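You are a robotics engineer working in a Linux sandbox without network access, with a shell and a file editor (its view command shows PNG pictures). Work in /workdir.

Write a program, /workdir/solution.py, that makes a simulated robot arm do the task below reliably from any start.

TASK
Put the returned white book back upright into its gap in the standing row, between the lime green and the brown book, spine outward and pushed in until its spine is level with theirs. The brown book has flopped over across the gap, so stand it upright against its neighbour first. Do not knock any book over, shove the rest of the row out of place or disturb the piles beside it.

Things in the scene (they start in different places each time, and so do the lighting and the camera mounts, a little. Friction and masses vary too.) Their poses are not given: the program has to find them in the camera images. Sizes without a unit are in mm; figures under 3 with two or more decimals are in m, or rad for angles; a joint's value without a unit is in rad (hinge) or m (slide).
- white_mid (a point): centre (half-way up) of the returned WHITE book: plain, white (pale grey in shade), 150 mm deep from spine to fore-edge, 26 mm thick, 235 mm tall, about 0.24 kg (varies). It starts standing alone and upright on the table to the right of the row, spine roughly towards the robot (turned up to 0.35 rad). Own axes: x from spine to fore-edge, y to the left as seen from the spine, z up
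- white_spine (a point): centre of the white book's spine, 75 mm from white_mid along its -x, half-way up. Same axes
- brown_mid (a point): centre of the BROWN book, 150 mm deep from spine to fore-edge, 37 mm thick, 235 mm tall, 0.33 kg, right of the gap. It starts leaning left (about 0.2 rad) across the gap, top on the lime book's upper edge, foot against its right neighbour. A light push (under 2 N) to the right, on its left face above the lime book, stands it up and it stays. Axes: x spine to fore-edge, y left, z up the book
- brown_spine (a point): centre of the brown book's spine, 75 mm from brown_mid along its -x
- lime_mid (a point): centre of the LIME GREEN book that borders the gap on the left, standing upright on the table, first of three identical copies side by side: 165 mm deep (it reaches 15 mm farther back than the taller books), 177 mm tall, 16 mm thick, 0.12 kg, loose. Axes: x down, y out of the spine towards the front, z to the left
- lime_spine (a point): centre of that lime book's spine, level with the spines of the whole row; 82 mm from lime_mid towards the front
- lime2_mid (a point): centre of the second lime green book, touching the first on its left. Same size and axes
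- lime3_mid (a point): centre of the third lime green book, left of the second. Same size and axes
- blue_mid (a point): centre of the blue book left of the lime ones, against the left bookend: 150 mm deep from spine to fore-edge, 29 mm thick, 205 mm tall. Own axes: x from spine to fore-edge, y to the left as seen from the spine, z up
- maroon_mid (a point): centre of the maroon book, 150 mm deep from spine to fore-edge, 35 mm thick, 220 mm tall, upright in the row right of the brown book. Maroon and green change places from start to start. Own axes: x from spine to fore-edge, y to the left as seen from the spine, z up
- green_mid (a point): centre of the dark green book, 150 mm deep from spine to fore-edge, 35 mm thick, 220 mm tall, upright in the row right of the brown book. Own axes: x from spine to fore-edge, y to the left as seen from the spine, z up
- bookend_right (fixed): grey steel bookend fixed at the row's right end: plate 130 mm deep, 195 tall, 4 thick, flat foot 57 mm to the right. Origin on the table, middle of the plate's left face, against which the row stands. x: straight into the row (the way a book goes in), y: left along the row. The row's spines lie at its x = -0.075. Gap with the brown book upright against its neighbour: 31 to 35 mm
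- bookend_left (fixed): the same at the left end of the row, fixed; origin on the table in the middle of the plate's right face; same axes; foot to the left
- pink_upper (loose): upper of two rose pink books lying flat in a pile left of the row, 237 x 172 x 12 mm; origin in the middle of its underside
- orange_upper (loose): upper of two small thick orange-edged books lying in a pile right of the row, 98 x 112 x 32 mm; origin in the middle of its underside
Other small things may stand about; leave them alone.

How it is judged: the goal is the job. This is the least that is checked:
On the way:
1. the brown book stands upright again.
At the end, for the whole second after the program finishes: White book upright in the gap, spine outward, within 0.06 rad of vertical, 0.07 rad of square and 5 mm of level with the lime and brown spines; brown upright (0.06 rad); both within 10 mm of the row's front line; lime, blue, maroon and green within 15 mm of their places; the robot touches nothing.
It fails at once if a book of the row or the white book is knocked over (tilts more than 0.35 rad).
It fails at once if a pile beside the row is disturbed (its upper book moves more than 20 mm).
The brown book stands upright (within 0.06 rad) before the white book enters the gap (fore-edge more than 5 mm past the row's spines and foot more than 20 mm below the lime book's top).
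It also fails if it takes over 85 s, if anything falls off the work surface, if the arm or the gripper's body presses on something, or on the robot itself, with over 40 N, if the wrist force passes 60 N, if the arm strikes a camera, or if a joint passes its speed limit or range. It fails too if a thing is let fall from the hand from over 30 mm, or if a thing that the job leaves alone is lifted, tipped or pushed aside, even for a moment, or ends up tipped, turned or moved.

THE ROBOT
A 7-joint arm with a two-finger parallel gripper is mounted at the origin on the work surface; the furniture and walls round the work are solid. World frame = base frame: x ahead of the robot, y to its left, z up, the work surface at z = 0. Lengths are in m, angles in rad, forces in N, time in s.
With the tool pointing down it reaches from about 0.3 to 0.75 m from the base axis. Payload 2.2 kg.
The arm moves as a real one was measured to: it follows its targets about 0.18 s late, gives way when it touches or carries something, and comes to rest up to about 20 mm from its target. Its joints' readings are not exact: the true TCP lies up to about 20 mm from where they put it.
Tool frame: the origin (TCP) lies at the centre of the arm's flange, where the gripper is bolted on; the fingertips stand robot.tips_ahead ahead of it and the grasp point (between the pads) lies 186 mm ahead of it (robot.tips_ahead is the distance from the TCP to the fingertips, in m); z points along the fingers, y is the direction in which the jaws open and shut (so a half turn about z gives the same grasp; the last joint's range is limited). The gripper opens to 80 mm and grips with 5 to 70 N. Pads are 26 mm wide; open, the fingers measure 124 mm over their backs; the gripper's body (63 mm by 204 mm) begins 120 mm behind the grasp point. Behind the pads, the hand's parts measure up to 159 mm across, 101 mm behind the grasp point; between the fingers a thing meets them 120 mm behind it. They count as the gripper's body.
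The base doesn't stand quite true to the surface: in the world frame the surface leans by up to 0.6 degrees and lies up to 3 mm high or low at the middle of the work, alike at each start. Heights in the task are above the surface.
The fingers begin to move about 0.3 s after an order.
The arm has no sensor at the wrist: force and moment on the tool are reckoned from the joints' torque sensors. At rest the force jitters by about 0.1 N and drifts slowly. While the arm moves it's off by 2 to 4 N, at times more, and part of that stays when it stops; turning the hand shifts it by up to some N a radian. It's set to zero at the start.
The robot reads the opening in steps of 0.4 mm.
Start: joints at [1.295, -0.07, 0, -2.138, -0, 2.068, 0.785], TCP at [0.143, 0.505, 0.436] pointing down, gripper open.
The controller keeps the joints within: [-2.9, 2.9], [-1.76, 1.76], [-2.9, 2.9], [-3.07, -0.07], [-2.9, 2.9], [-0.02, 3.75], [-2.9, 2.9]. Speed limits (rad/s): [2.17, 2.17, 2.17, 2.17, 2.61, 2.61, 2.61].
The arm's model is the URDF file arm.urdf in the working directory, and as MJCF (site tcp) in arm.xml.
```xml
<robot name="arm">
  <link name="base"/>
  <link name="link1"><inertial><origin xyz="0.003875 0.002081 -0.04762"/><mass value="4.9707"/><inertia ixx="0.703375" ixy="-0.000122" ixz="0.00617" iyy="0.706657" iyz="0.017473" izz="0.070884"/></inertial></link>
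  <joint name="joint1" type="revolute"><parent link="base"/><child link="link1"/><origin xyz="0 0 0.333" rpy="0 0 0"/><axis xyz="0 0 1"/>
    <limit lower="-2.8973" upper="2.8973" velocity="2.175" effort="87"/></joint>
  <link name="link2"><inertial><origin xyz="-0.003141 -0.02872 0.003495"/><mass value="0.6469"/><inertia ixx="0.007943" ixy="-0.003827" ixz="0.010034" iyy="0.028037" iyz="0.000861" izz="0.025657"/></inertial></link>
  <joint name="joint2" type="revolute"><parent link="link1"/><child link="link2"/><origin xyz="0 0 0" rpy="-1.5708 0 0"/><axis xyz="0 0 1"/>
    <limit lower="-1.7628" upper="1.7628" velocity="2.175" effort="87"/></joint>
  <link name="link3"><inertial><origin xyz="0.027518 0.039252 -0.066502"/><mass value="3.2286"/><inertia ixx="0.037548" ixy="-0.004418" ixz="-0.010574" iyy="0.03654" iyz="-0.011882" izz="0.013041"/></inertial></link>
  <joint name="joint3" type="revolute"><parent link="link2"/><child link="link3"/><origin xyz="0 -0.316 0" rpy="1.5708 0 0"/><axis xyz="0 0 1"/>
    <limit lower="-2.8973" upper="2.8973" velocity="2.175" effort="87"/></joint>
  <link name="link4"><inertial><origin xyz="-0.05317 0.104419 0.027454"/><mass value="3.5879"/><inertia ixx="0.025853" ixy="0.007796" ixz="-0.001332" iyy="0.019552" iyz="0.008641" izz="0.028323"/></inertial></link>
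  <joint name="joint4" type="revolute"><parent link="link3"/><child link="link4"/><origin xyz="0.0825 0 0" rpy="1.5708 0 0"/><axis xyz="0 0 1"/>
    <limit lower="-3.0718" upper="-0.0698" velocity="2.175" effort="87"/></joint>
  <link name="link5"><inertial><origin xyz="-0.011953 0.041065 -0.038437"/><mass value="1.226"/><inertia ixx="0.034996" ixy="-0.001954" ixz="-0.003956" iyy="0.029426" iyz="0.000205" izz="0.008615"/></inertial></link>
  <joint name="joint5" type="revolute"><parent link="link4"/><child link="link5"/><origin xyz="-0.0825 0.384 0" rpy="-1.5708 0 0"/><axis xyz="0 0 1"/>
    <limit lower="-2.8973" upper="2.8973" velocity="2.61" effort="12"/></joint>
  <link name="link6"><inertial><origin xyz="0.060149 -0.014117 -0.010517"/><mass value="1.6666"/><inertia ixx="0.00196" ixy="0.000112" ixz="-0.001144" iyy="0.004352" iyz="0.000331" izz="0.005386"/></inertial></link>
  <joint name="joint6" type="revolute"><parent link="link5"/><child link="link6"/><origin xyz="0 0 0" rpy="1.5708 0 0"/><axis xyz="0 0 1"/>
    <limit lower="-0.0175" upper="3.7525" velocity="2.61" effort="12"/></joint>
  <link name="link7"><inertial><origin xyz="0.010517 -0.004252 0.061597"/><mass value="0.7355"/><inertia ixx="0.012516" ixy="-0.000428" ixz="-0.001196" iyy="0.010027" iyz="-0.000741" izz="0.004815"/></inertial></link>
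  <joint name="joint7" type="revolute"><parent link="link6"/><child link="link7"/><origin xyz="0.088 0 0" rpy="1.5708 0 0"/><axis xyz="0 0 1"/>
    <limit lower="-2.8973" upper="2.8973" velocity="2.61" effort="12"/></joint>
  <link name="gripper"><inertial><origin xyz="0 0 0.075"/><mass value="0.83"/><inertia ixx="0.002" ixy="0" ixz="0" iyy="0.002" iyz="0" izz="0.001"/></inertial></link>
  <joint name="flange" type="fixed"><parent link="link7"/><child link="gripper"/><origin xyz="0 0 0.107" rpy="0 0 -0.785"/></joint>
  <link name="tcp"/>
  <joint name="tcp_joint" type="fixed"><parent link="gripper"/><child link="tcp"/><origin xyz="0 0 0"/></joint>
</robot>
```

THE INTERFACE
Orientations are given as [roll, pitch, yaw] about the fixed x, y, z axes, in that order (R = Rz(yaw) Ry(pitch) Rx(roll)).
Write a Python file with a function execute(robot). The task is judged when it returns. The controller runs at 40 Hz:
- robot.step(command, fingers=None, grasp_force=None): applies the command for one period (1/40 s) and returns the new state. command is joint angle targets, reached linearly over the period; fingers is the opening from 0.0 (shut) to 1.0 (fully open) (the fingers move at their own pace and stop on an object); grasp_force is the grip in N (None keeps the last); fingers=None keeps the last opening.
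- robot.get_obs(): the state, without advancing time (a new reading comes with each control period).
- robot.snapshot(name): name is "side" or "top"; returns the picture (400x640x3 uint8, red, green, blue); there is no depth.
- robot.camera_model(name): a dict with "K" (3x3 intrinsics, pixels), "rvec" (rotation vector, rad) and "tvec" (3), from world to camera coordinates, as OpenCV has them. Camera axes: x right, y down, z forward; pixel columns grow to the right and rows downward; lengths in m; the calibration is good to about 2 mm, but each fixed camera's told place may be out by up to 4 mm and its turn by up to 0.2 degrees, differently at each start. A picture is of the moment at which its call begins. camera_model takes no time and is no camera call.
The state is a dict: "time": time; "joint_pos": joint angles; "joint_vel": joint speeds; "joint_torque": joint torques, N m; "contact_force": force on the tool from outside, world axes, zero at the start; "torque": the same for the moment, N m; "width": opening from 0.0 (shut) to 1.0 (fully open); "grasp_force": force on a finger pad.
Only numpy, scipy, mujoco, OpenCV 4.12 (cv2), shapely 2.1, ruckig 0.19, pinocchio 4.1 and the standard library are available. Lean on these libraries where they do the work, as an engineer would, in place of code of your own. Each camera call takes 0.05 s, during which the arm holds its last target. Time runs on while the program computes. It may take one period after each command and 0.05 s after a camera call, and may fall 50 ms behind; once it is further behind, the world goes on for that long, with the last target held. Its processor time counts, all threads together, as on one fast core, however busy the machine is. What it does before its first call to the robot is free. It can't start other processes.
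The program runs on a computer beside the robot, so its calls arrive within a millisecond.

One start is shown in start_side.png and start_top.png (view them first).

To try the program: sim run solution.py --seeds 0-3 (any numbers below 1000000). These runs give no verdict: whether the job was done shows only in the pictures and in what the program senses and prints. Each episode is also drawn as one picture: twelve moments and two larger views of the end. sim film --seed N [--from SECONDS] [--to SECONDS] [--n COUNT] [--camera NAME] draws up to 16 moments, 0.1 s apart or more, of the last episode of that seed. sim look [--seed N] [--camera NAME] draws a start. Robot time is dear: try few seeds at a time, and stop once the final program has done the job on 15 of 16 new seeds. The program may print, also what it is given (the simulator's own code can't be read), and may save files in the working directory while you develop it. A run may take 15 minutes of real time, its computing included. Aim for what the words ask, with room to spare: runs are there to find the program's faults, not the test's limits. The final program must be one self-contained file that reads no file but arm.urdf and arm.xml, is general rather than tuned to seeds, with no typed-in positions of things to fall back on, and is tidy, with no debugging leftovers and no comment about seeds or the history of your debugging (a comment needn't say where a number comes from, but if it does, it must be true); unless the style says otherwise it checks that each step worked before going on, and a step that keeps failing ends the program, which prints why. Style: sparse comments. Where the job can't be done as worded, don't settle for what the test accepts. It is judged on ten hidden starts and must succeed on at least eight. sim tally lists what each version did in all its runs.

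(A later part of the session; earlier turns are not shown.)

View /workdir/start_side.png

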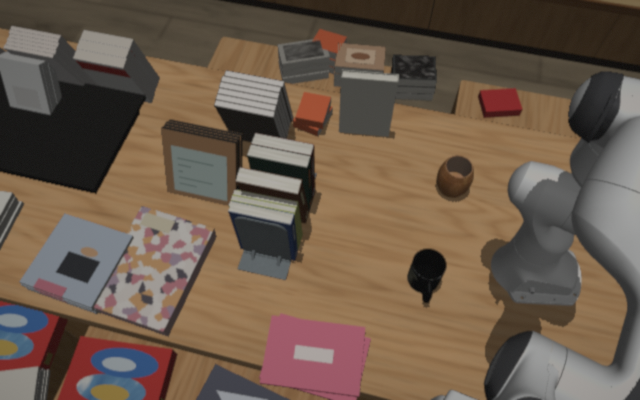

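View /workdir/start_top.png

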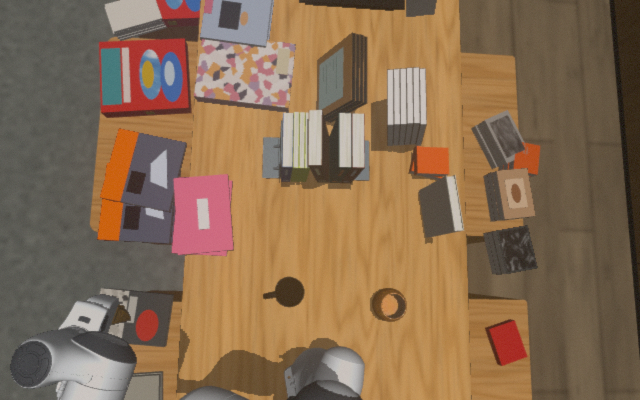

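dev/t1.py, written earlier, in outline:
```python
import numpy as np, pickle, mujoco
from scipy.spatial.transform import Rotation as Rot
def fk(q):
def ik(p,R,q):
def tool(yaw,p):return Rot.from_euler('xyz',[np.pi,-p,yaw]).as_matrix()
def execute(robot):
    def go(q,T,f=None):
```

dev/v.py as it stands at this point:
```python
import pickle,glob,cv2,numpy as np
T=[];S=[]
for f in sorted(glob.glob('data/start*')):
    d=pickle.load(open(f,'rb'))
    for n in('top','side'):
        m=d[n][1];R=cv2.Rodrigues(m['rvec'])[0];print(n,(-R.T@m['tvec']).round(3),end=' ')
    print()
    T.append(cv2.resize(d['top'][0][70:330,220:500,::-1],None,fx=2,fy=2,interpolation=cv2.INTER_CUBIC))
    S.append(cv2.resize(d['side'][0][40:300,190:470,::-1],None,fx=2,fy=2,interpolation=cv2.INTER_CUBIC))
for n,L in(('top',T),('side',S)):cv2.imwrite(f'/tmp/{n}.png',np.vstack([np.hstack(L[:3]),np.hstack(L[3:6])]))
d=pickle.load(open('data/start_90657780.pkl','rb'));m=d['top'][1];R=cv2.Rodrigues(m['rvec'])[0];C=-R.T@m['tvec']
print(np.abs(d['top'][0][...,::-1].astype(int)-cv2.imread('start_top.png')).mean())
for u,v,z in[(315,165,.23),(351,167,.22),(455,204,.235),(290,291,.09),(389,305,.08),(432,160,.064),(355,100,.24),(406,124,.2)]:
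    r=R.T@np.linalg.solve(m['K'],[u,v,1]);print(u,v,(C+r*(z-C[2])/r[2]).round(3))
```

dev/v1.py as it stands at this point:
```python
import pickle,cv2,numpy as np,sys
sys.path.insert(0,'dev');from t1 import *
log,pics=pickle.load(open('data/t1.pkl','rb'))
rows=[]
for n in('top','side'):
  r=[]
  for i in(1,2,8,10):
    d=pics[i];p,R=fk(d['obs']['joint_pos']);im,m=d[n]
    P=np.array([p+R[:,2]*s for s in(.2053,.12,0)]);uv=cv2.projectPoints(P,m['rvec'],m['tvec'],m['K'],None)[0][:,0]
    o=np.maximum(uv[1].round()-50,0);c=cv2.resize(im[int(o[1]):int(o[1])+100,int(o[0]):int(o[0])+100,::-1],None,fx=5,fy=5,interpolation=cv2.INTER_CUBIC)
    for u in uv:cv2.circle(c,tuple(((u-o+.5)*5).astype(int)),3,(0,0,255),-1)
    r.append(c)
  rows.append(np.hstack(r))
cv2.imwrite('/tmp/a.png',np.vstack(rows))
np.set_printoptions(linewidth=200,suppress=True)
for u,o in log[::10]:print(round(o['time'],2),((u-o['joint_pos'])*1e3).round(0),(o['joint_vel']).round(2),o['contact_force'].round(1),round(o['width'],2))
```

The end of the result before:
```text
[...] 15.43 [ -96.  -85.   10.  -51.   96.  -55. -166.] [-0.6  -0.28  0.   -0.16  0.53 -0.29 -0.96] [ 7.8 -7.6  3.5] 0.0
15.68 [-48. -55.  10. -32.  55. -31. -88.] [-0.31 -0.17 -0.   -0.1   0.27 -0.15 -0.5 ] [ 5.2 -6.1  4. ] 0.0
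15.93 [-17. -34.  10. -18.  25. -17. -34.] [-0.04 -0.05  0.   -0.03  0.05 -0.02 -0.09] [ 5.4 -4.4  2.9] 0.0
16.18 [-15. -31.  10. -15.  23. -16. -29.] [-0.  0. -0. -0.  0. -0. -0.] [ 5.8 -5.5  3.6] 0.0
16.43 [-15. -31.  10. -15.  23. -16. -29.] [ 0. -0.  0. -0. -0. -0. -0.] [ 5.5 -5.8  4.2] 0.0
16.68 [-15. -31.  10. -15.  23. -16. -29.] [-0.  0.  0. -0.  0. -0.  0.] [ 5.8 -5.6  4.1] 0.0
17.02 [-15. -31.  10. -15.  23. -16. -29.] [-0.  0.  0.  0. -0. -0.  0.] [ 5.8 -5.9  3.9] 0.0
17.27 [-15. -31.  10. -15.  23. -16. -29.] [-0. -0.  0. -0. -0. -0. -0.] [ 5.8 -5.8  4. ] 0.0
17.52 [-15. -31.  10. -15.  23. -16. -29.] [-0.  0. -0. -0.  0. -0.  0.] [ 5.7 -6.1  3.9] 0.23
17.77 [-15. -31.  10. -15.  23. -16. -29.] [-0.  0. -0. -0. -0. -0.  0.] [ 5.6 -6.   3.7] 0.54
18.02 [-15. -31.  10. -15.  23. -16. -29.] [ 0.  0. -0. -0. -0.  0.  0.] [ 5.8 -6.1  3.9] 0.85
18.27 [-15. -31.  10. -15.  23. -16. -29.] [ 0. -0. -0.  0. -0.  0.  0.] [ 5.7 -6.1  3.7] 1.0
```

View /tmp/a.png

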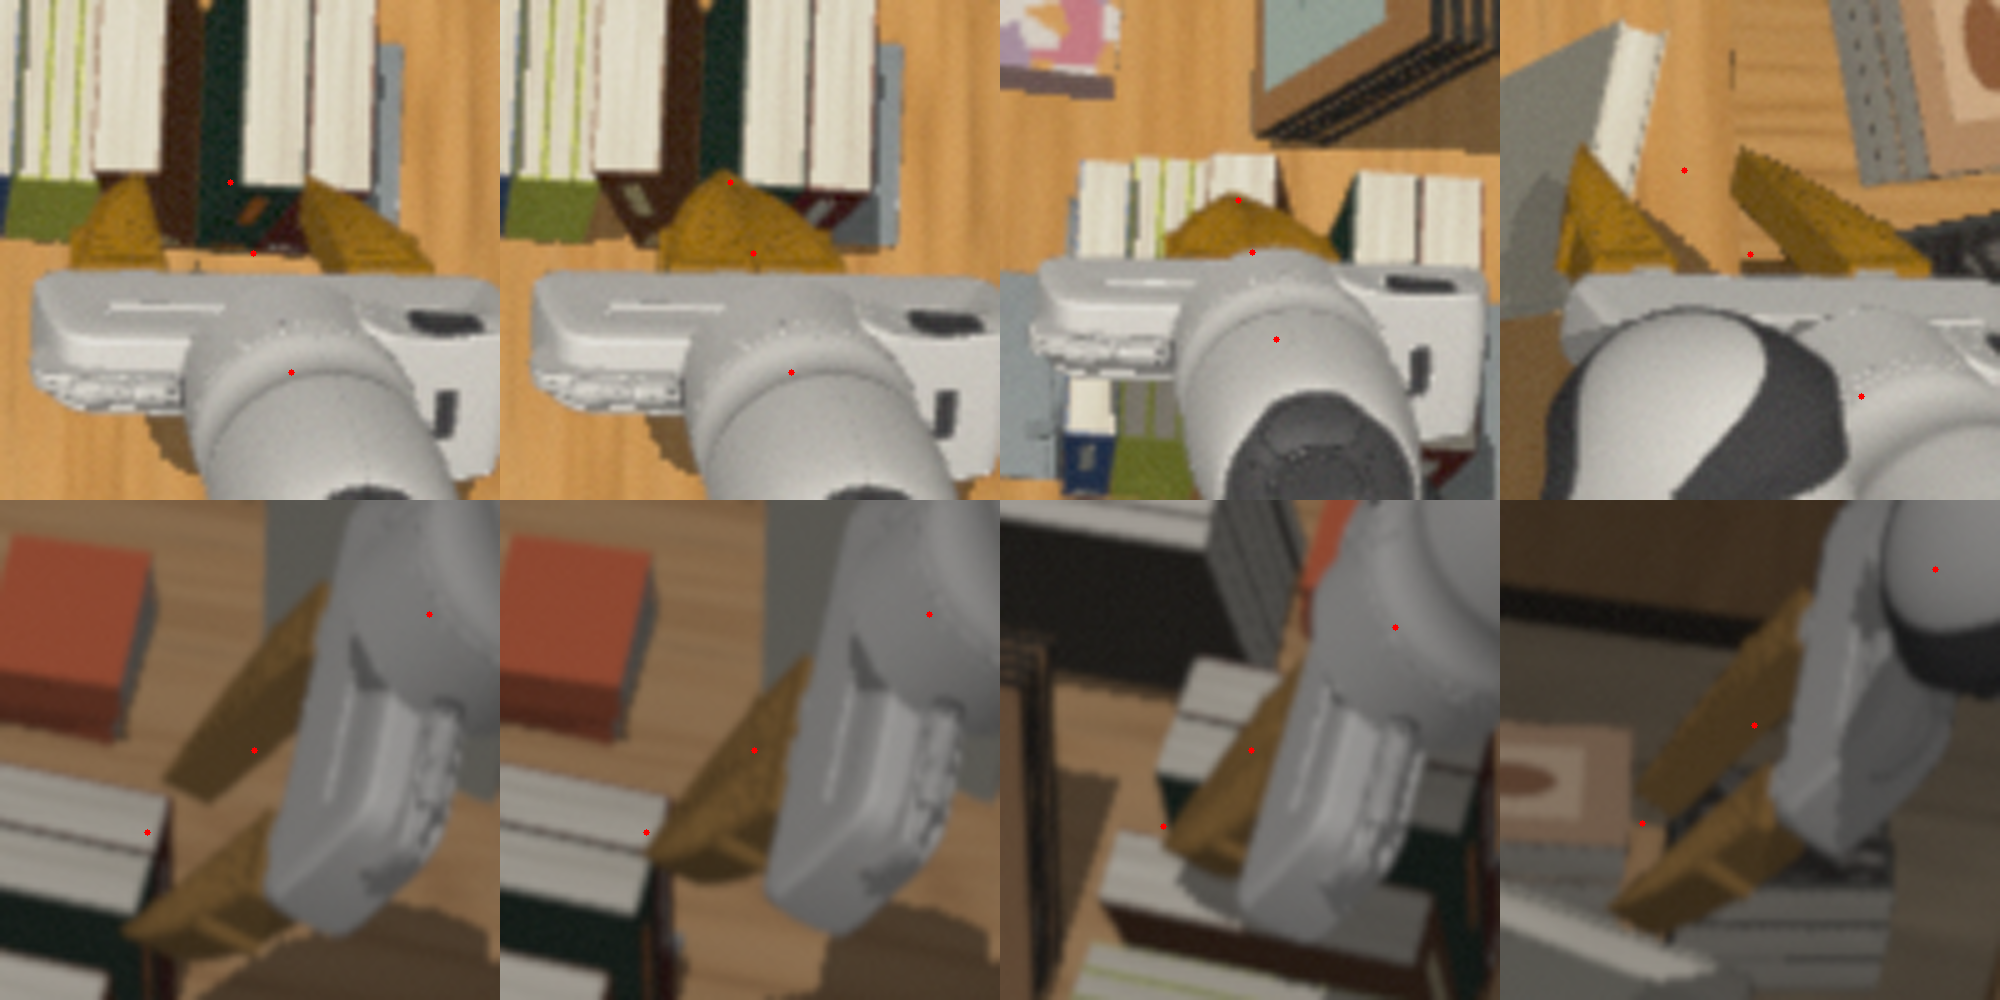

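```bash
cd /workdir; cat > dev/id.py <<'E'
import pickle,numpy as np,sys
sys.path.insert(0,'dev');from t1 import *
np.set_printoptions(linewidth=200,suppress=True,precision=4)
log,pics=pickle.load(open('data/t1.pkl','rb'))
U=np.array([u for u,o in log]);Q=np.array([o['joint_pos'] for u,o in log]);V=np.array([o['joint_vel'] for u,o in log])
A=np.gradient(V,.025,axis=0);M.opt.gravity[:]=0
T=[]
for q,v,a in zip(Q,V,A):
    D.qpos[:]=q;D.qvel[:]=v;D.qacc[:]=a;mujoco.mj_inverse(M,D);T.append(D.qfrc_inverse.copy())
T=np.array(T)
for j in range(7):
  m=abs(V[:,j])>.02
  if m.sum()<10:continue
  for d in(0,.5,1,2,3):
    Ud=np.interp(np.arange(len(U))-d,np.arange(len(U)),U[:,j])
    X=np.c_[V[:,j],T[:,j],np.sign(V[:,j]),np.ones(len(U))][m];y=(Ud-Q[:,j])[m]
    c=np.linalg.lstsq(X,y)[0];print(j+1,d,c,(X@c-y).std().round(5))
print(Q[130:150].std(0)*1e3)
print(np.c_[U[:,0]-Q[:,0],V[:,0],np.gradient(Q[:,0],.025),U[:,5]-Q[:,5],V[:,5]][8:36])
E
python dev/id.py
```

```text
1 0 [ 0.1682  0.0104  0.0058 -0.0042] 0.00207
1 0.5 [ 0.1554  0.0089  0.006  -0.0042] 0.00186
1 1 [ 0.1426  0.0075  0.0062 -0.0042] 0.00167
1 2 [ 0.117   0.0049  0.0065 -0.0042] 0.00142
1 3 [ 0.0915  0.0029  0.0068 -0.0042] 0.00133
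2 0 [ 0.2093  0.0237  0.0236 -0.0127] 0.0071
2 0.5 [ 0.201   0.0218  0.0229 -0.013 ] 0.00662
2 1 [ 0.1927  0.0199  0.0222 -0.0132] 0.00615
2 2 [ 0.1751  0.0164  0.0209 -0.0137] 0.00534
2 3 [ 0.1566  0.0131  0.0197 -0.0141] 0.00468
4 0 [ 0.2404  0.0314  0.0176 -0.0011] 0.0136
4 0.5 [ 0.2301  0.0291  0.0174 -0.0013] 0.01253
4 1 [ 0.2199  0.0267  0.0173 -0.0016] 0.01146
4 2 [ 0.1987  0.0225  0.017  -0.0021] 0.00949
4 3 [ 0.1769  0.0187  0.0167 -0.0026] 0.00772
5 0 [ 0.1582  0.0743  0.0224 -0.0003] 0.00153
5 0.5 [ 0.1458  0.0635  0.0226 -0.0003] 0.00129
5 1 [ 0.1335  0.0528  0.0228 -0.0002] 0.00107
5 2 [ 0.1086  0.0341  0.023  -0.0002] 0.00067
5 3 [ 0.0836  0.0183  0.0231 -0.0001] 0.00041
6 0 [0.2126 0.1392 0.0025 0.0061] 0.00871
6 0.5 [0.198  0.1221 0.0034 0.0052] 0.00819
6 1 [0.1833 0.105  0.0043 0.0044] 0.00767
6 2 [0.1546 0.0747 0.0059 0.003 ] 0.0068
6 3 [0.1263 0.0483 0.0073 0.0018] 0.00609
7 0 [ 0.1553  0.7094  0.0367 -0.0002] 0.00244
7 0.5 [0.1443 0.6206 0.0363 0.0002] 0.00202
7 1 [0.1334 0.5318 0.0358 0.0006] 0.00163
7 2 [0.111  0.3761 0.035  0.0013] 0.00108
7 3 [0.0883 0.2433 0.0342 0.002 ] 0.00108
[0.0008 0.001  0.0007 0.0039 0.001  0.0163 0.0011]
[[-0.0049 -0.0004 -0.      0.0023  0.0019]
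 [-0.0066 -0.     -0.      0.0031 -0.0005]
 [-0.0087  0.0022 -0.      0.0041  0.0005]
 [-0.0111  0.0003 -0.0001  0.0053  0.0009]
 [-0.0139 -0.0003 -0.0016  0.0066  0.0002]
 [-0.0171 -0.005  -0.0076  0.0082  0.0004]
 [-0.0204 -0.02   -0.0189  0.0099 -0.0005]
 [-0.0239 -0.0335 -0.0337  0.0119 -0.0008]
 [-0.0274 -0.0509 -0.0505  0.014   0.0014]
 [-0.0309 -0.0683 -0.0682  0.0164 -0.0021]
 [-0.0345 -0.0866 -0.0868  0.0191 -0.0001]
 [-0.0381 -0.1084 -0.1063  0.0219  0.0037]
 [-0.0417 -0.1274 -0.1264  0.0248  0.0148]
 [-0.0453 -0.1474 -0.1469  0.0276  0.0229]
 [-0.0488 -0.1685 -0.1678  0.0304  0.0396]
 [-0.0524 -0.1892 -0.1888  0.033   0.0545]
 [-0.056  -0.2113 -0.2098  0.0356  0.066 ]
 [-0.0595 -0.2325 -0.2308  0.0381  0.0802]
 [-0.0631 -0.2531 -0.2517  0.0406  0.0905]
 [-0.0666 -0.2747 -0.2727  0.0429  0.1052]
 [-0.0702 -0.2953 -0.2937  0.0451  0.1205]
 [-0.0737 -0.3164 -0.3147  0.0472  0.1349]
 [-0.0772 -0.3376 -0.3357  0.0493  0.148 ]
 [-0.0807 -0.3594 -0.3566  0.0512  0.1596]
 [-0.0841 -0.3801 -0.3775  0.053   0.1736]
 [-0.0875 -0.4007 -0.3983  0.0549  0.1833]
 [-0.0909 -0.421  -0.419   0.0567  0.1918]
 [-0.0942 -0.4426 -0.4396  0.0585  0.2011]]
```

```bash
cd /workdir; cat > dev/id2.py <<'E'
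import pickle,numpy as np,sys
sys.path.insert(0,'dev');from t1 import *
from scipy.signal import lfilter
np.set_printoptions(linewidth=200,suppress=True,precision=3)
log,pics=pickle.load(open('data/t1.pkl','rb'))
U=np.array([u for u,o in log]);Q=np.array([o['joint_pos'] for u,o in log]);V=np.array([o['joint_vel'] for u,o in log])
A=np.gradient(V,.025,axis=0);M.opt.gravity[:]=0
T=[];JJ=[]
for q,v,a in zip(Q,V,A):
    D.qpos[:]=q;D.qvel[:]=v;D.qacc[:]=a;mujoco.mj_inverse(M,D);T.append(D.qfrc_inverse.copy());J=np.zeros((6,7));mujoco.mj_jacSite(M,D,J[:3],J[3:],0);JJ.append(J)
T=np.array(T);n=np.arange(len(U));nf=np.arange(len(U)*10)/10
for j in range(7):
  m=abs(V[:,j])>.02
  if m.sum()<10:continue
  res=[]
  for d in np.arange(0,8,.5):
   for tau in(0.01,1,2,3,4,5):
    a=np.exp(-.1/tau);u=np.interp(nf-d,n,U[:,j]-U[0,j]);Ud=lfilter([1-a],[1,-a],u)[::10]+U[0,j]
    X=np.c_[V[:,j],T[:,j],np.sign(V[:,j]),np.ones(len(U))][m];y=(Ud-Q[:,j])[m]
    c=np.linalg.lstsq(X,y)[0];res.append(((X@c-y).std()*1e3,d,tau,*c))
  print(j+1);print(np.array(sorted(res)[:4]))
print(np.c_[(U-Q)[:,[1,3,5]],V[:,[1,3,5]]][10:130:4])
E
python dev/id2.py
```

```text
1
[[ 1.215  0.     5.     0.049  0.006  0.005 -0.003]
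 [ 1.22   0.5    5.     0.037  0.006  0.005 -0.003]
 [ 1.227  0.5    4.     0.059  0.005  0.006 -0.003]
 [ 1.229  1.     4.     0.046  0.004  0.006 -0.003]]
2
[[ 3.626  7.     0.01   0.075  0.004  0.016 -0.015]
 [ 3.635  6.5    0.01   0.085  0.004  0.016 -0.015]
 [ 3.644  6.     1.     0.076  0.004  0.016 -0.015]
 [ 3.654  5.5    1.     0.086  0.005  0.016 -0.015]]
4
[[ 2.849  7.5    2.     0.029  0.006  0.015 -0.005]
 [ 2.871  7.5    1.     0.052  0.007  0.015 -0.004]
 [ 2.874  7.     2.     0.04   0.007  0.015 -0.005]
 [ 2.933  7.     3.     0.019  0.007  0.014 -0.005]]
5
[[ 0.352  1.5    2.     0.073  0.019  0.023 -0.   ]
 [ 0.358  1.     2.     0.085  0.025  0.023 -0.   ]
 [ 0.384  2.5    1.     0.073  0.014  0.023 -0.   ]
 [ 0.389  2.     1.     0.085  0.021  0.023 -0.   ]]
6
[[ 4.516  7.5    1.    -0.013 -0.018  0.009 -0.001]
 [ 4.53   7.     1.    -0.001 -0.017  0.009 -0.001]
 [ 4.533  7.5    0.01   0.009 -0.017  0.01  -0.001]
 [ 4.573  6.5    1.     0.011 -0.015  0.009 -0.001]]
7
[[1.009 2.5   0.01  0.1   0.31  0.035 0.002]
 [1.06  1.5   1.    0.101 0.327 0.035 0.002]
 [1.075 3.    0.01  0.088 0.243 0.034 0.002]
 [1.082 2.    0.01  0.111 0.376 0.035 0.001]]
[[-0.008 -0.004  0.004  0.022  0.001  0.   ]
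 [-0.014 -0.009  0.01   0.004  0.001 -0.   ]
 [-0.022 -0.017  0.019 -0.001  0.001 -0.   ]
 [-0.034 -0.029  0.03  -0.001  0.001  0.04 ]
 [-0.049 -0.044  0.041 -0.001 -0.003  0.091]
 [-0.066 -0.06   0.049 -0.033 -0.049  0.148]
 [-0.081 -0.074  0.057 -0.098 -0.115  0.192]
 [-0.092 -0.085  0.064 -0.166 -0.171  0.229]
 [-0.101 -0.094  0.07  -0.22  -0.216  0.263]
 [-0.107 -0.101  0.076 -0.258 -0.254  0.297]
 [-0.111 -0.106  0.081 -0.285 -0.286  0.329]
 [-0.115 -0.11   0.084 -0.303 -0.312  0.355]
 [-0.118 -0.112  0.086 -0.319 -0.332  0.374]
 [-0.119 -0.113  0.087 -0.331 -0.345  0.384]
 [-0.119 -0.113  0.086 -0.34  -0.353  0.39 ]
 [-0.118 -0.111  0.084 -0.343 -0.355  0.386]
 [-0.115 -0.107  0.081 -0.338 -0.351  0.376]
 [-0.11  -0.101  0.077 -0.331 -0.343  0.359]
 [-0.104 -0.095  0.072 -0.312 -0.323  0.338]
 [-0.097 -0.087  0.066 -0.291 -0.302  0.309]
 [-0.089 -0.079  0.059 -0.263 -0.274  0.275]
 [-0.081 -0.07   0.052 -0.234 -0.241  0.24 ]
 [-0.073 -0.061  0.045 -0.201 -0.206  0.202]
 [-0.064 -0.052  0.038 -0.166 -0.168  0.162]
 [-0.056 -0.044  0.031 -0.13  -0.132  0.122]
 [-0.049 -0.037  0.025 -0.093 -0.099  0.087]
 [-0.042 -0.03   0.02  -0.063 -0.065  0.053]
 [-0.038 -0.026  0.016 -0.034 -0.035  0.028]
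 [-0.036 -0.023  0.014 -0.014 -0.014  0.011]
 [-0.035 -0.022  0.014 -0.002 -0.004  0.002]]
```

```bash
cd /workdir; cat > dev/t2.py <<'E'
import numpy as np, pickle
def execute(robot):
    log=[];c=np.array(robot.get_obs()['joint_pos']);rng=np.random.default_rng(0)
    def go(q,T):
        nonlocal c
        n=int(T*40)
        for i in range(n):
            s=(i+1)/n;u=c+(q-c)*s**3*(10-15*s+6*s*s);log.append((u,robot.step(u)))
        c=q
    q0=np.array([.1,-.3,0,-2.25,-.06,2.45,.92]);go(q0,2.5);go(c,.5)
    for i in range(14):
        go(q0+rng.uniform(-1,1,7)*[.04,.05,.04,.05,.07,.06,.09],.075);go(c,.65)
    pickle.dump(log,open('data/t2.pkl','wb'))
E
sim run dev/t2.py --seeds 1
cat > dev/id3.py <<'E'
import pickle,numpy as np,sys
sys.path.insert(0,'dev');from t1 import *
from scipy.signal import lfilter
np.set_printoptions(linewidth=200,suppress=True,precision=3)
log=pickle.load(open('data/t2.pkl','rb'))
U=np.array([u for u,o in log]);Q=np.array([o['joint_pos'] for u,o in log]);V=np.array([o['joint_vel'] for u,o in log])
print(np.c_[(U-Q)*1e3,V][146:180].round(2))
A=np.gradient(V,.025,axis=0);M.opt.gravity[:]=0
T=[];JJ=[]
for q,v,a in zip(Q,V,A):
    D.qpos[:]=q;D.qvel[:]=v;D.qacc[:]=a;mujoco.mj_inverse(M,D);T.append(D.qfrc_inverse.copy());J=np.zeros((6,7));mujoco.mj_jacSite(M,D,J[:3],J[3:],0);JJ.append(J)
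T=np.array(T);n=np.arange(len(U));nf=np.arange(len(U)*10)/10
res=[]
for d in np.arange(0,5,.5):
  for tau in(0.01,.5,1,1.5,2,3):
    a=np.exp(-.1/tau);Ud=np.array([lfilter([1-a],[1,-a],np.interp(nf-d,n,U[:,j]-U[0,j]))[::10]+U[0,j] for j in range(7)]).T
    X=[];y=[]
    for e,v,t,J in zip(Ud-Q,V,T,JJ):
        a=J[:3].T@J[:3];b=J[3:].T@J[3:];m=abs(v)>.02
        X.append(np.c_[np.diag(e),-np.diag(v),-np.diag(np.sign(v)),np.eye(7),a@e,b@e,-a@v,-b@v][m]);y.append(t[m])
    X=np.vstack(X);y=np.hstack(y);c=np.linalg.lstsq(X,y)[0];res.append(((X@c-y).std(),d,tau,c))
for r in sorted(res,key=lambda r:r[0])[:3]:print(r[:3],y.std());print(r[3][:28].reshape(4,7),r[3][28:])
E
python dev/id3.py
```

```text
seed 1: ran (14.45 s)
  peaks (forces smoothed over 0.04 s; joint_speed as a share of its limit): {'wrist_N': 4.07, 'joint_speed': 0.41}
seed 1 drawn, picture: /workdir/pics/film_8_1.png
1 run
[[ -0.71 -31.87   0.83 -25.77  14.81  16.07  14.03  -0.    -0.     0.     0.     0.     0.     0.  ]
 [ -0.71 -31.79   0.83 -25.77  14.77  16.07  13.96   0.    -0.     0.    -0.    -0.    -0.     0.  ]
 [ -0.71 -31.76   0.83 -25.77  14.75  16.07  13.92   0.    -0.    -0.     0.    -0.     0.     0.  ]
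 [  0.85 -26.01  15.84  -8.99  -9.07  14.67  -7.77   0.    -0.    -0.    -0.     0.    -0.     0.  ]
 [  5.14 -10.12  57.35  37.4  -74.93  10.82 -67.66  -0.    -0.     0.    -0.     0.     0.     0.  ]
 [  6.69  -4.36  72.34  54.19 -98.75   9.41 -89.33  -0.     0.     0.    -0.     0.     0.    -0.  ]
 [  6.56  -4.28  71.76  54.15 -98.6    8.81 -89.14   0.    -0.     0.03   0.    -0.01   0.04  -0.06]
 [  6.42  -4.2   69.46  53.32 -92.87   6.75 -81.91   0.01   0.     0.14   0.06  -0.45   0.12  -0.5 ]
 [  6.42  -4.2   64.25  50.77 -79.05   3.72 -67.26   0.01  -0.01   0.27   0.14  -0.65   0.14  -0.6 ]
 [  6.35  -4.2   56.38  46.63 -63.68   0.68 -54.34   0.01   0.     0.36   0.2   -0.58   0.12  -0.42]
 [  5.87  -4.2   47.11  41.4  -50.65  -1.46 -46.12   0.03  -0.     0.38   0.22  -0.46   0.06  -0.25]
 [  4.72  -4.2   37.71  35.77 -40.44  -2.35 -41.42   0.06  -0.     0.37   0.23  -0.36   0.01  -0.14]
 [  3.    -4.2   28.93  30.2  -32.7   -2.39 -38.89   0.08  -0.     0.34   0.21  -0.27   0.    -0.07]
 [  0.95  -4.2   21.15  25.18 -26.95  -2.39 -37.58   0.09   0.     0.29   0.19  -0.19   0.    -0.04]
 [ -1.16  -4.2   14.54  20.84 -22.72  -2.39 -36.83   0.08  -0.     0.24   0.16  -0.14   0.    -0.02]
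 [ -3.08  -4.2    9.14  17.3  -19.62  -2.39 -36.24   0.07  -0.     0.19   0.13  -0.11   0.    -0.02]
 [ -4.66  -4.2    4.9   14.52 -17.38  -2.39 -35.56   0.05   0.     0.15   0.1   -0.08  -0.    -0.03]
 [ -5.79  -4.2    1.73  12.49 -15.75  -2.39 -34.64   0.03   0.     0.11   0.07  -0.06   0.    -0.04]
 [ -6.44  -4.19  -0.51  11.07 -14.6   -2.39 -33.44   0.02  -0.     0.07   0.04  -0.04  -0.    -0.05]
 [ -6.63  -4.2   -1.95  10.2  -13.79  -2.39 -31.94  -0.    -0.     0.04   0.03  -0.03  -0.    -0.07]
 [ -6.63  -4.2   -2.58   9.74 -13.22  -2.39 -30.22  -0.     0.     0.01   0.01  -0.02   0.    -0.07]
 [ -6.63  -4.2   -2.6    9.61 -12.85  -2.39 -28.39  -0.     0.    -0.01  -0.    -0.01  -0.    -0.07]
 [ -6.58  -4.19  -2.35   9.61 -12.69  -2.39 -26.65  -0.     0.    -0.01  -0.    -0.     0.    -0.07]
 [ -6.58  -4.2   -2.07   9.61 -12.62  -2.39 -25.11  -0.    -0.    -0.01   0.    -0.    -0.    -0.06]
 [ -6.58  -4.19  -1.83   9.61 -12.6   -2.39 -23.85   0.     0.    -0.01  -0.    -0.     0.    -0.05]
 [ -6.58  -4.2   -1.64   9.61 -12.6   -2.39 -22.82   0.     0.    -0.01  -0.     0.     0.    -0.03]
 [ -6.58  -4.19  -1.49   9.61 -12.58  -2.39 -22.02  -0.    -0.    -0.01   0.    -0.     0.    -0.03]
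 [ -6.58  -4.2   -1.38   9.61 -12.56  -2.39 -21.42   0.     0.    -0.     0.    -0.    -0.    -0.02]
 [ -6.58  -4.2   -1.31   9.61 -12.55  -2.39 -20.95   0.     0.    -0.    -0.    -0.    -0.    -0.02]
 [ -6.57  -4.2   -1.28   9.61 -12.52  -2.39 -20.61   0.    -0.    -0.     0.    -0.     0.    -0.01]
 [ -6.57  -4.19  -1.27   9.61 -12.48  -2.4  -20.37  -0.    -0.    -0.     0.    -0.     0.    -0.01]
 [ -6.58  -4.2   -1.27   9.61 -12.46  -2.4  -20.19   0.     0.     0.    -0.    -0.    -0.    -0.01]
 [ -6.57 -11.92  -2.48   3.85  -3.7  -13.34 -20.25  -0.    -0.    -0.     0.    -0.     0.    -0.01]
 [ -6.57 -33.27  -5.82 -12.07  20.46 -43.61 -20.71  -0.     0.     0.    -0.    -0.    -0.    -0.  ]]
(np.float64(0.09636128579224433), np.float64(2.5), 0.5) 1.123281858189512
[[35.994 25.811 55.314 21.858 49.624 25.284 11.868]
 [ 2.83   5.331  7.067  4.867  3.963  1.781  0.959]
 [ 0.757  1.142  0.618  0.972  1.14   0.602  0.632]
 [ 0.177  1.944  0.09  -1.299 -0.084 -0.248  0.001]] [425.822  18.348  38.942   2.267]
(np.float64(0.10767223186093708), np.float64(2.0), 1) 1.123281858189512
[[34.327 26.153 53.604 22.999 43.854 25.294  7.662]
 [ 2.779  5.597  6.139  4.713  3.308  1.696  0.535]
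 [ 0.729  1.165  0.658  1.038  1.002  0.591  0.501]
 [ 0.18   2.008  0.071 -1.311 -0.088 -0.243 -0.002]] [450.58   15.342  41.247   1.772]
(np.float64(0.12188016823533437), np.float64(2.5), 0.01) 1.123281858189512
[[31.067 26.189 40.958 19.627 28.553 21.543  3.742]
 [ 3.657  5.398  3.632  4.009  2.551  1.795  0.404]
 [ 0.62   1.105  0.747  0.95   0.645  0.452  0.252]
 [ 0.151  1.734 -0.014 -1.115 -0.051 -0.169  0.001]] [387.301   8.156  36.808   1.019]
```

```bash
cd /workdir; cat > dev/plant.py <<'E'
import numpy as np,mujoco,pickle
KQ=np.array([40,30,50,25,35,25,10.]);DQ=np.array([4,6,5,5,3,2,1.]);KX=np.array([400]*3+[15.]*3);DX=np.array([37]*3+[2.]*3)
class Plant:
    tips_ahead=.2053
    def __init__(s,f,b,delay=3.,q=None):
        s.M=mujoco.MjModel.from_xml_path('arm.xml');s.M.opt.gravity[:]=0;s.M.opt.timestep=.0025;s.M.dof_frictionloss[:]=f
        s.M.dof_solimp[:,:2]=.9999;s.M.dof_solref[:,0]=.005
        s.D=mujoco.MjData(s.M);s.D.qpos[:]=[1.295,-.0625,0,-2.1375,0,2.068,.785] if q is None else q;s.b=b;s.U=[s.D.qpos.copy()]*int(delay*10+1);s.F=np.zeros(6);mujoco.mj_forward(s.M,s.D);s.log=[]
    def get_obs(s):return dict(time=s.D.time,joint_pos=s.D.qpos.copy(),joint_vel=s.D.qvel+np.random.randn(7)*.001,contact_force=np.zeros(3),torque=np.zeros(3),width=1.)
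    def step(s,u,fingers=None,grasp_force=None):
        a=s.U[-1];J=np.zeros((6,7))
        for i in range(10):
            s.U.append(a+(u-a)*(i+1)/10);t=s.U.pop(0);mujoco.mj_jacSite(s.M,s.D,J[:3],J[3:],0)
            e=t-s.D.qpos;v=s.D.qvel;s.D.qfrc_applied[:]=KQ*e-DQ*v+J.T@(KX*(J@e)-DX*(J@v)+s.F)+s.b;mujoco.mj_step(s.M,s.D)
        s.log.append(s.D.qpos.copy())
        return s.get_obs()
if __name__=='__main__':
    from scipy.optimize import least_squares
    np.set_printoptions(linewidth=200,suppress=True,precision=3)
    for log in (pickle.load(open('data/t2.pkl','rb')),pickle.load(open('data/t1.pkl','rb'))[0]):
        def r(x,d=3):
            p=Plant(x[:7],x[7:],d);return np.array([p.step(u)['joint_pos']-o['joint_pos'] for u,o in log]).ravel()
        x=least_squares(r,[.75,1.14,.62,1,1,.6,.6,.18,1.9,.1,-1.3,-.08,-.25,0.01],diff_step=1e-2,max_nfev=8).x
        print(x,[(d,r(x,d).reshape(-1,7).std(0)*1e3) for d in(2.5,3,3.5)])
E
time python dev/plant.py
```

```text
[ 0.782  1.162  0.639  1.008  0.827  0.547  0.502  0.155  1.836 -0.155 -1.16  -0.045 -0.213  0.02 ] [(2.5, array([2.522, 1.078, 2.239, 1.045, 0.525, 1.005, 1.152])), (3, array([1.732, 0.7  , 2.217, 0.729, 0.777, 1.15 , 0.972])), (3.5, array([4.167, 1.124, 2.398, 1.218, 1.899, 2.154, 2.026]))]
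[ 0.732  0.967  0.506  0.971  0.776  0.588  0.478  0.078  1.662 -0.283 -1.068  0.008 -0.183 -0.012] [(2.5, array([1.753, 3.216, 0.664, 2.746, 1.361, 1.065, 2.455])), (3, array([1.488, 1.775, 0.669, 1.46 , 0.792, 0.944, 1.434])), (3.5, array([4.536, 1.934, 0.676, 1.258, 2.53 , 2.508, 4.518]))]

real	0m16.371s
user	0m19.749s
sys	0m0.119s
```

```bash
cd /workdir; cat > dev/head.py <<'E'
"""Stand the brown book up, then shelve the white book in the gap beside it."""
from collections import deque

import cv2
import mujoco
import numpy as np
from scipy.ndimage import map_coordinates
from scipy.optimize import least_squares
from scipy.spatial import ConvexHull
from scipy.spatial.transform import Rotation

cv2.setNumThreads(1)

DT = 1 / 40
GRASP_AHEAD = 0.186
JAW_SPAN = 0.080

# Depth, thickness, height. LIMES is the three lime books, PAIR is maroon and green.
WHITE = np.array([0.150, 0.026, 0.235])
BROWN = np.array([0.150, 0.037, 0.235])
LIMES = np.array([0.165, 0.048, 0.177])
BLUE = np.array([0.150, 0.029, 0.205])
PAIR = np.array([0.150, 0.070, 0.220])
NOMINAL_GAP = 0.033


class StepFailed(Exception):
    pass


def pose(x=0.0, y=0.0, z=0.0, roll=0.0, pitch=0.0, yaw=0.0):
    quat, rot = np.empty(4), np.empty(9)
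    mujoco.mju_euler2Quat(quat, np.array([roll, pitch, yaw], float), "XYZ")
    mujoco.mju_quat2Mat(rot, quat)
    T = np.eye(4)
    T[:3, :3], T[:3, 3] = rot.reshape(3, 3), (x, y, z)
    return T


def coords(T):
    return np.r_[T[:3, 3], Rotation.from_matrix(T[:3, :3]).as_euler("xyz")]


def relative(frame, T):
    return np.linalg.solve(frame, T)


def transform(T, points):
    return np.asarray(points) @ T[:3, :3].T + T[:3, 3]


def difference(goal, T):
    """Translation and rotation vector, in world axes, from T to goal."""
    turn = Rotation.from_matrix(goal[:3, :3] @ T[:3, :3].T).as_rotvec()
    return np.r_[goal[:3, 3] - T[:3, 3], turn]


def ease(duration):
    s = np.linspace(0, 1, int(duration / DT) + 2)[1:]
    return s - np.sin(2 * np.pi * s) / (2 * np.pi)


E
cat > dev/arm.py <<'E'
class Arm:
    """Moves the fingertip frame, with an outer loop against the arm's lag and stiction."""

    # Impedance, friction and delay of the arm, identified from its responses.
    JOINT_K = np.diag([40.0, 30, 50, 25, 35, 25, 10])
    JOINT_D = np.diag([4.0, 6, 5, 5, 3, 2, 1])
    TOOL_K = np.diag([400.0] * 3 + [15] * 3)
    TOOL_D = np.diag([37.0] * 3 + [2] * 3)
    FRICTION = np.array([0.75, 1.05, 0.57, 1.0, 0.8, 0.56, 0.49])
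    SAG = np.array([0.1, 1.75, -0.2, -1.1, 0.0, -0.2, 0.0])
    DELAY = 3

    KP, KI, LOOK_AHEAD, RELIEF, BAND, CREEP = 0.5, 3.0, 0.08, 0.8, 0.002, 0.005
    LOWER = np.array([-2.9, -1.76, -2.9, -3.07, -2.9, -0.02, -2.9]) + 0.03
    UPPER = np.array([2.9, 1.76, 2.9, -0.07, 2.9, 3.75, 2.9]) - 0.03

    def __init__(self, robot):
        self.model = mujoco.MjModel.from_xml_path("arm.xml")
        self.data = mujoco.MjData(self.model)
        self.robot = robot
        self.tips = pose(z=robot.tips_ahead)
        self.obs = robot.get_obs()
        self.plan = deque([self.q] * (self.DELAY + 3), maxlen=self.DELAY + 3)
        self.integral = np.zeros(7)
        self.offset = np.zeros(3)  # fingertips as seen, less as the joints read

    @property
    def q(self):
        return np.array(self.obs["joint_pos"])

    @property
    def opening(self):
        return self.obs["width"] * JAW_SPAN

    def kinematics(self, q):
        self.data.qpos[:] = q
        mujoco.mj_fwdPosition(self.model, self.data)
        jac = np.zeros((6, 7))
        mujoco.mj_jacSite(self.model, self.data, jac[:3], jac[3:], 0)
        flange = pose(*(self.data.site_xpos[0] + self.offset))
        flange[:3, :3] = self.data.site_xmat[0].reshape(3, 3)
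        return flange, jac

    def hand(self, q=None):
        return self.kinematics(self.q if q is None else q)[0] @ self.tips

    def solve(self, goal, q, posture=0.0):
        """Joint angles near q for a fingertip pose; posture draws joints 3 and 5 to zero."""
        goal = goal @ np.linalg.inv(self.tips)
        q = q * (1 - posture * np.array([0, 0, 1, 0, 0.5, 0, 0]))
        for _ in range(100):
            flange, jac = self.kinematics(q)
            error = difference(goal, flange)
            if np.abs(error).max() < 2e-6:
                break
            dq = jac.T @ np.linalg.solve(jac @ jac.T + 1e-5 * np.eye(6), error)
            q = np.clip(q + dq / max(1, np.abs(dq).max() / 0.2), self.LOWER, self.UPPER)
        if np.abs(error).max() > 1e-3:
            raise StepFailed("a pose is out of the arm's reach")
        return q

    def tick(self, q_next=None, rest=False, **gripper):
        """One control period. At rest, stiction is left to hold the joints."""
        plan = self.plan
        plan.append(plan[-1] if q_next is None else q_next)
        speed = (plan[-1] - plan[-3]) / (2 * DT)
        accel = (plan[-1] - 2 * plan[-2] + plan[-3]) / DT**2
        error = plan[0] - self.q
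        ahead = error + self.LOOK_AHEAD * ((plan[1] - plan[0]) / DT - self.obs["joint_vel"])
        jac = self.kinematics(plan[-2])[1]
        stiffness = self.JOINT_K + jac.T @ self.TOOL_K @ jac
        torque = np.zeros(7)
        mujoco.mj_mulM(self.model, self.data, torque, np.clip(accel, -5, 5))
        torque += (self.JOINT_D + jac.T @ self.TOOL_D @ jac) @ speed + self.integral - self.SAG
        if not rest:
            self.integral = np.clip(self.integral + self.KI * DT * stiffness @ error, -4, 4)
            torque += self.RELIEF * self.FRICTION * np.clip(speed / self.CREEP + ahead / self.BAND, -1, 1)
        command = plan[-2] + self.KP * ahead + np.linalg.solve(stiffness, torque)
        self.obs = self.robot.step(np.clip(command, self.LOWER - 0.02, self.UPPER + 0.02), **gripper)

    def settle(self, duration=0.5):
        for _ in range(int(duration / DT)):
            self.tick()
        for _ in range(self.DELAY + 2):
            self.tick(rest=True)

    def jaws(self, opening, force=20.0, wait=True):
        travel = abs(opening - self.opening)
        self.tick(rest=True, fingers=opening / JAW_SPAN, grasp_force=force)
        for _ in range(int((0.5 + travel / 0.09) / DT) if wait else 0):
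            self.tick(rest=True)

    def swing(self, goal):
        """Joint-space move through free air."""
        start = end = self.plan[-1]
        for _ in range(12):
            end = self.solve(goal, end, posture=0.7)
        for s in ease(max(1.0, np.abs(end - start).max() / 0.55)):
            self.tick(start + s * (end - start))

    def move(self, goal, speed=0.12, force_limit=None):
        """Straight move at the given mean speed. Returns False if a contact stopped it."""
        start = self.hand(self.plan[-1])
        delta = difference(goal, start)
        length, angle = np.linalg.norm(delta[:3]), np.linalg.norm(delta[3:])
        forces = deque([self.obs["contact_force"]] * 3, maxlen=3)
        unloaded, done = np.array(forces[0]), 0.0
        for s in ease(0.35 + max(length / speed, angle / 0.6)):
            T = pose(*(start[:3, 3] + s * delta[:3]))
            T[:3, :3] = Rotation.from_rotvec(s * delta[3:]).as_matrix() @ start[:3, :3]
            self.tick(self.solve(T, self.plan[-1], posture=8 * length * (s - done)))
            done = s
            forces.append(self.obs["contact_force"])
            if force_limit and (unloaded - np.mean(forces, 0)) @ delta[:3] > force_limit * length:
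                self.give_way()
                return False
        return True

    def give_way(self):
        """Take the place where the arm stands as its target."""
        self.plan.extend([self.q] * len(self.plan))


E
cat > dev/tune.py <<'E'
import os;os.environ['OMP_NUM_THREADS']=os.environ['OPENBLAS_NUM_THREADS']='1'
import sys;sys.path.insert(0,'dev')
exec(open('dev/head.py').read()+open('dev/arm.py').read())
from plant import Plant
np.set_printoptions(linewidth=200,suppress=True,precision=3)
def H(x,y,z,r=0,yaw=0):return pose(x,y,z,r,0,yaw)@pose(roll=np.pi,pitch=-.4)
def run(g,verbose=False):
  tot=0
  for seed in range(3):
    rng=np.random.default_rng(seed);np.random.seed(seed)
    p=Plant(Arm.FRICTION*rng.uniform(.72,1.28,7),Arm.SAG+rng.normal(size=7)*[.1,.5,.1,.4,.05,.1,.02],[2.8,3,3.3][seed]);a=Arm(p)
    a.KP,a.KI,a.LOOK_AHEAD,a.RELIEF,a.BAND,a.CREEP=g
    a.swing(H(.46,.03,.25));a.settle();E=[];R=[];t=a.tick
    def tick(*k,**w):t(*k,**w);E.append(difference(a.hand(a.plan[1]),a.hand()))
    a.tick=tick
    for G,v in[(H(.45,.03,.2),.1),(H(.452,.034,.198,.02,-.02),.05),(H(.452,.033,.198,.015,-.01),.05),(H(.55,.03,.198,.015,-.01),.04),(H(.55,.03,.188,.015,-.01),.01)]:
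        a.move(G,v);a.settle();R.append(E[-1])
    E=np.array(E)*1e3;R=np.array(R)*1e3;w=np.array([.7,1.5,.7,.2,.1,.15])
    tot+=np.sqrt(((E*w)**2).sum(1).mean())+np.sqrt(((R*w)**2).sum(1).mean())
    if verbose:print(abs(E).max(0),abs(R).max(0))
  return tot/3
if __name__=='__main__':
    from multiprocessing import Pool
    g=np.array([.5,3,.08,.8,.002,.005]);print(run(g,True));sd=np.array([.6,.5,.4,.15,.6,.8])
    with Pool(4) as P:
      for it in range(8):
        G=g*np.exp(np.random.randn(28,6)*sd);c=np.array(P.map(run,G));b=G[c.argsort()[:6]];g=np.exp(np.log(b).mean(0));sd*=.88;print(c.min(),g*[1,1,1,1,1e3,1e3])
    print(run(g,True))
E
time python dev/tune.py
```

```text
[0.514 1.927 1.288 5.867 2.738 4.166] [0.138 0.566 0.637 1.461 0.528 1.489]
[1.795 1.128 1.661 3.526 3.61  7.495] [0.568 0.628 0.898 0.981 0.95  1.492]
[0.326 1.108 0.507 4.572 0.966 1.774] [0.134 0.41  0.147 1.083 0.422 0.837]
1.3370635991662472
0.8597906738533242 [0.585 3.279 0.095 0.917 1.375 4.499]
0.7963683802743983 [0.611 3.916 0.077 0.98  0.889 3.512]
0.7252596456428325 [0.648 3.906 0.061 0.948 0.544 2.974]
0.6721706334773309 [0.599 4.018 0.072 0.949 0.388 3.7  ]
0.6409287454872231 [0.481 3.969 0.075 0.938 0.348 2.617]
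0.6281267067654727 [0.603 4.644 0.072 0.912 0.33  2.421]
0.6287395757461934 [0.664 4.73  0.072 0.916 0.322 2.48 ]
0.6048598293265576 [0.697 4.713 0.072 0.903 0.315 2.364]
[0.914 1.204 0.735 3.79  2.604 2.584] [0.202 0.245 0.305 0.718 0.66  0.867]
[1.341 0.52  1.096 1.796 2.624 5.2  ] [0.206 0.232 0.158 0.469 0.85  0.788]
[0.893 0.437 0.523 2.554 2.62  1.728] [0.262 0.096 0.253 0.239 0.829 0.846]
0.6398179969772866

real	0m35.729s
user	1m59.019s
sys	0m0.581s
```

```bash
cd /workdir; sed -i 's/= 0.5, 3.0, 0.08, 0.8, 0.002, 0.005/= 0.6, 4.0, 0.075, 0.88, 0.0007, 0.003/' dev/arm.py
cat > dev/rect.py <<'E'
exec(open('dev/head.py').read())
import pickle,glob
T=[]
for f in sorted(glob.glob('data/start*'))[3:6]:
    d=pickle.load(open(f,'rb'))
    T.append(cv2.resize(d['top'][0][110:210,255:375,::-1],None,fx=8,fy=8,interpolation=cv2.INTER_NEAREST))
cv2.imwrite('/tmp/a.png',np.hstack(T[::2]))
E
python dev/rect.py
```

View /tmp/a.png

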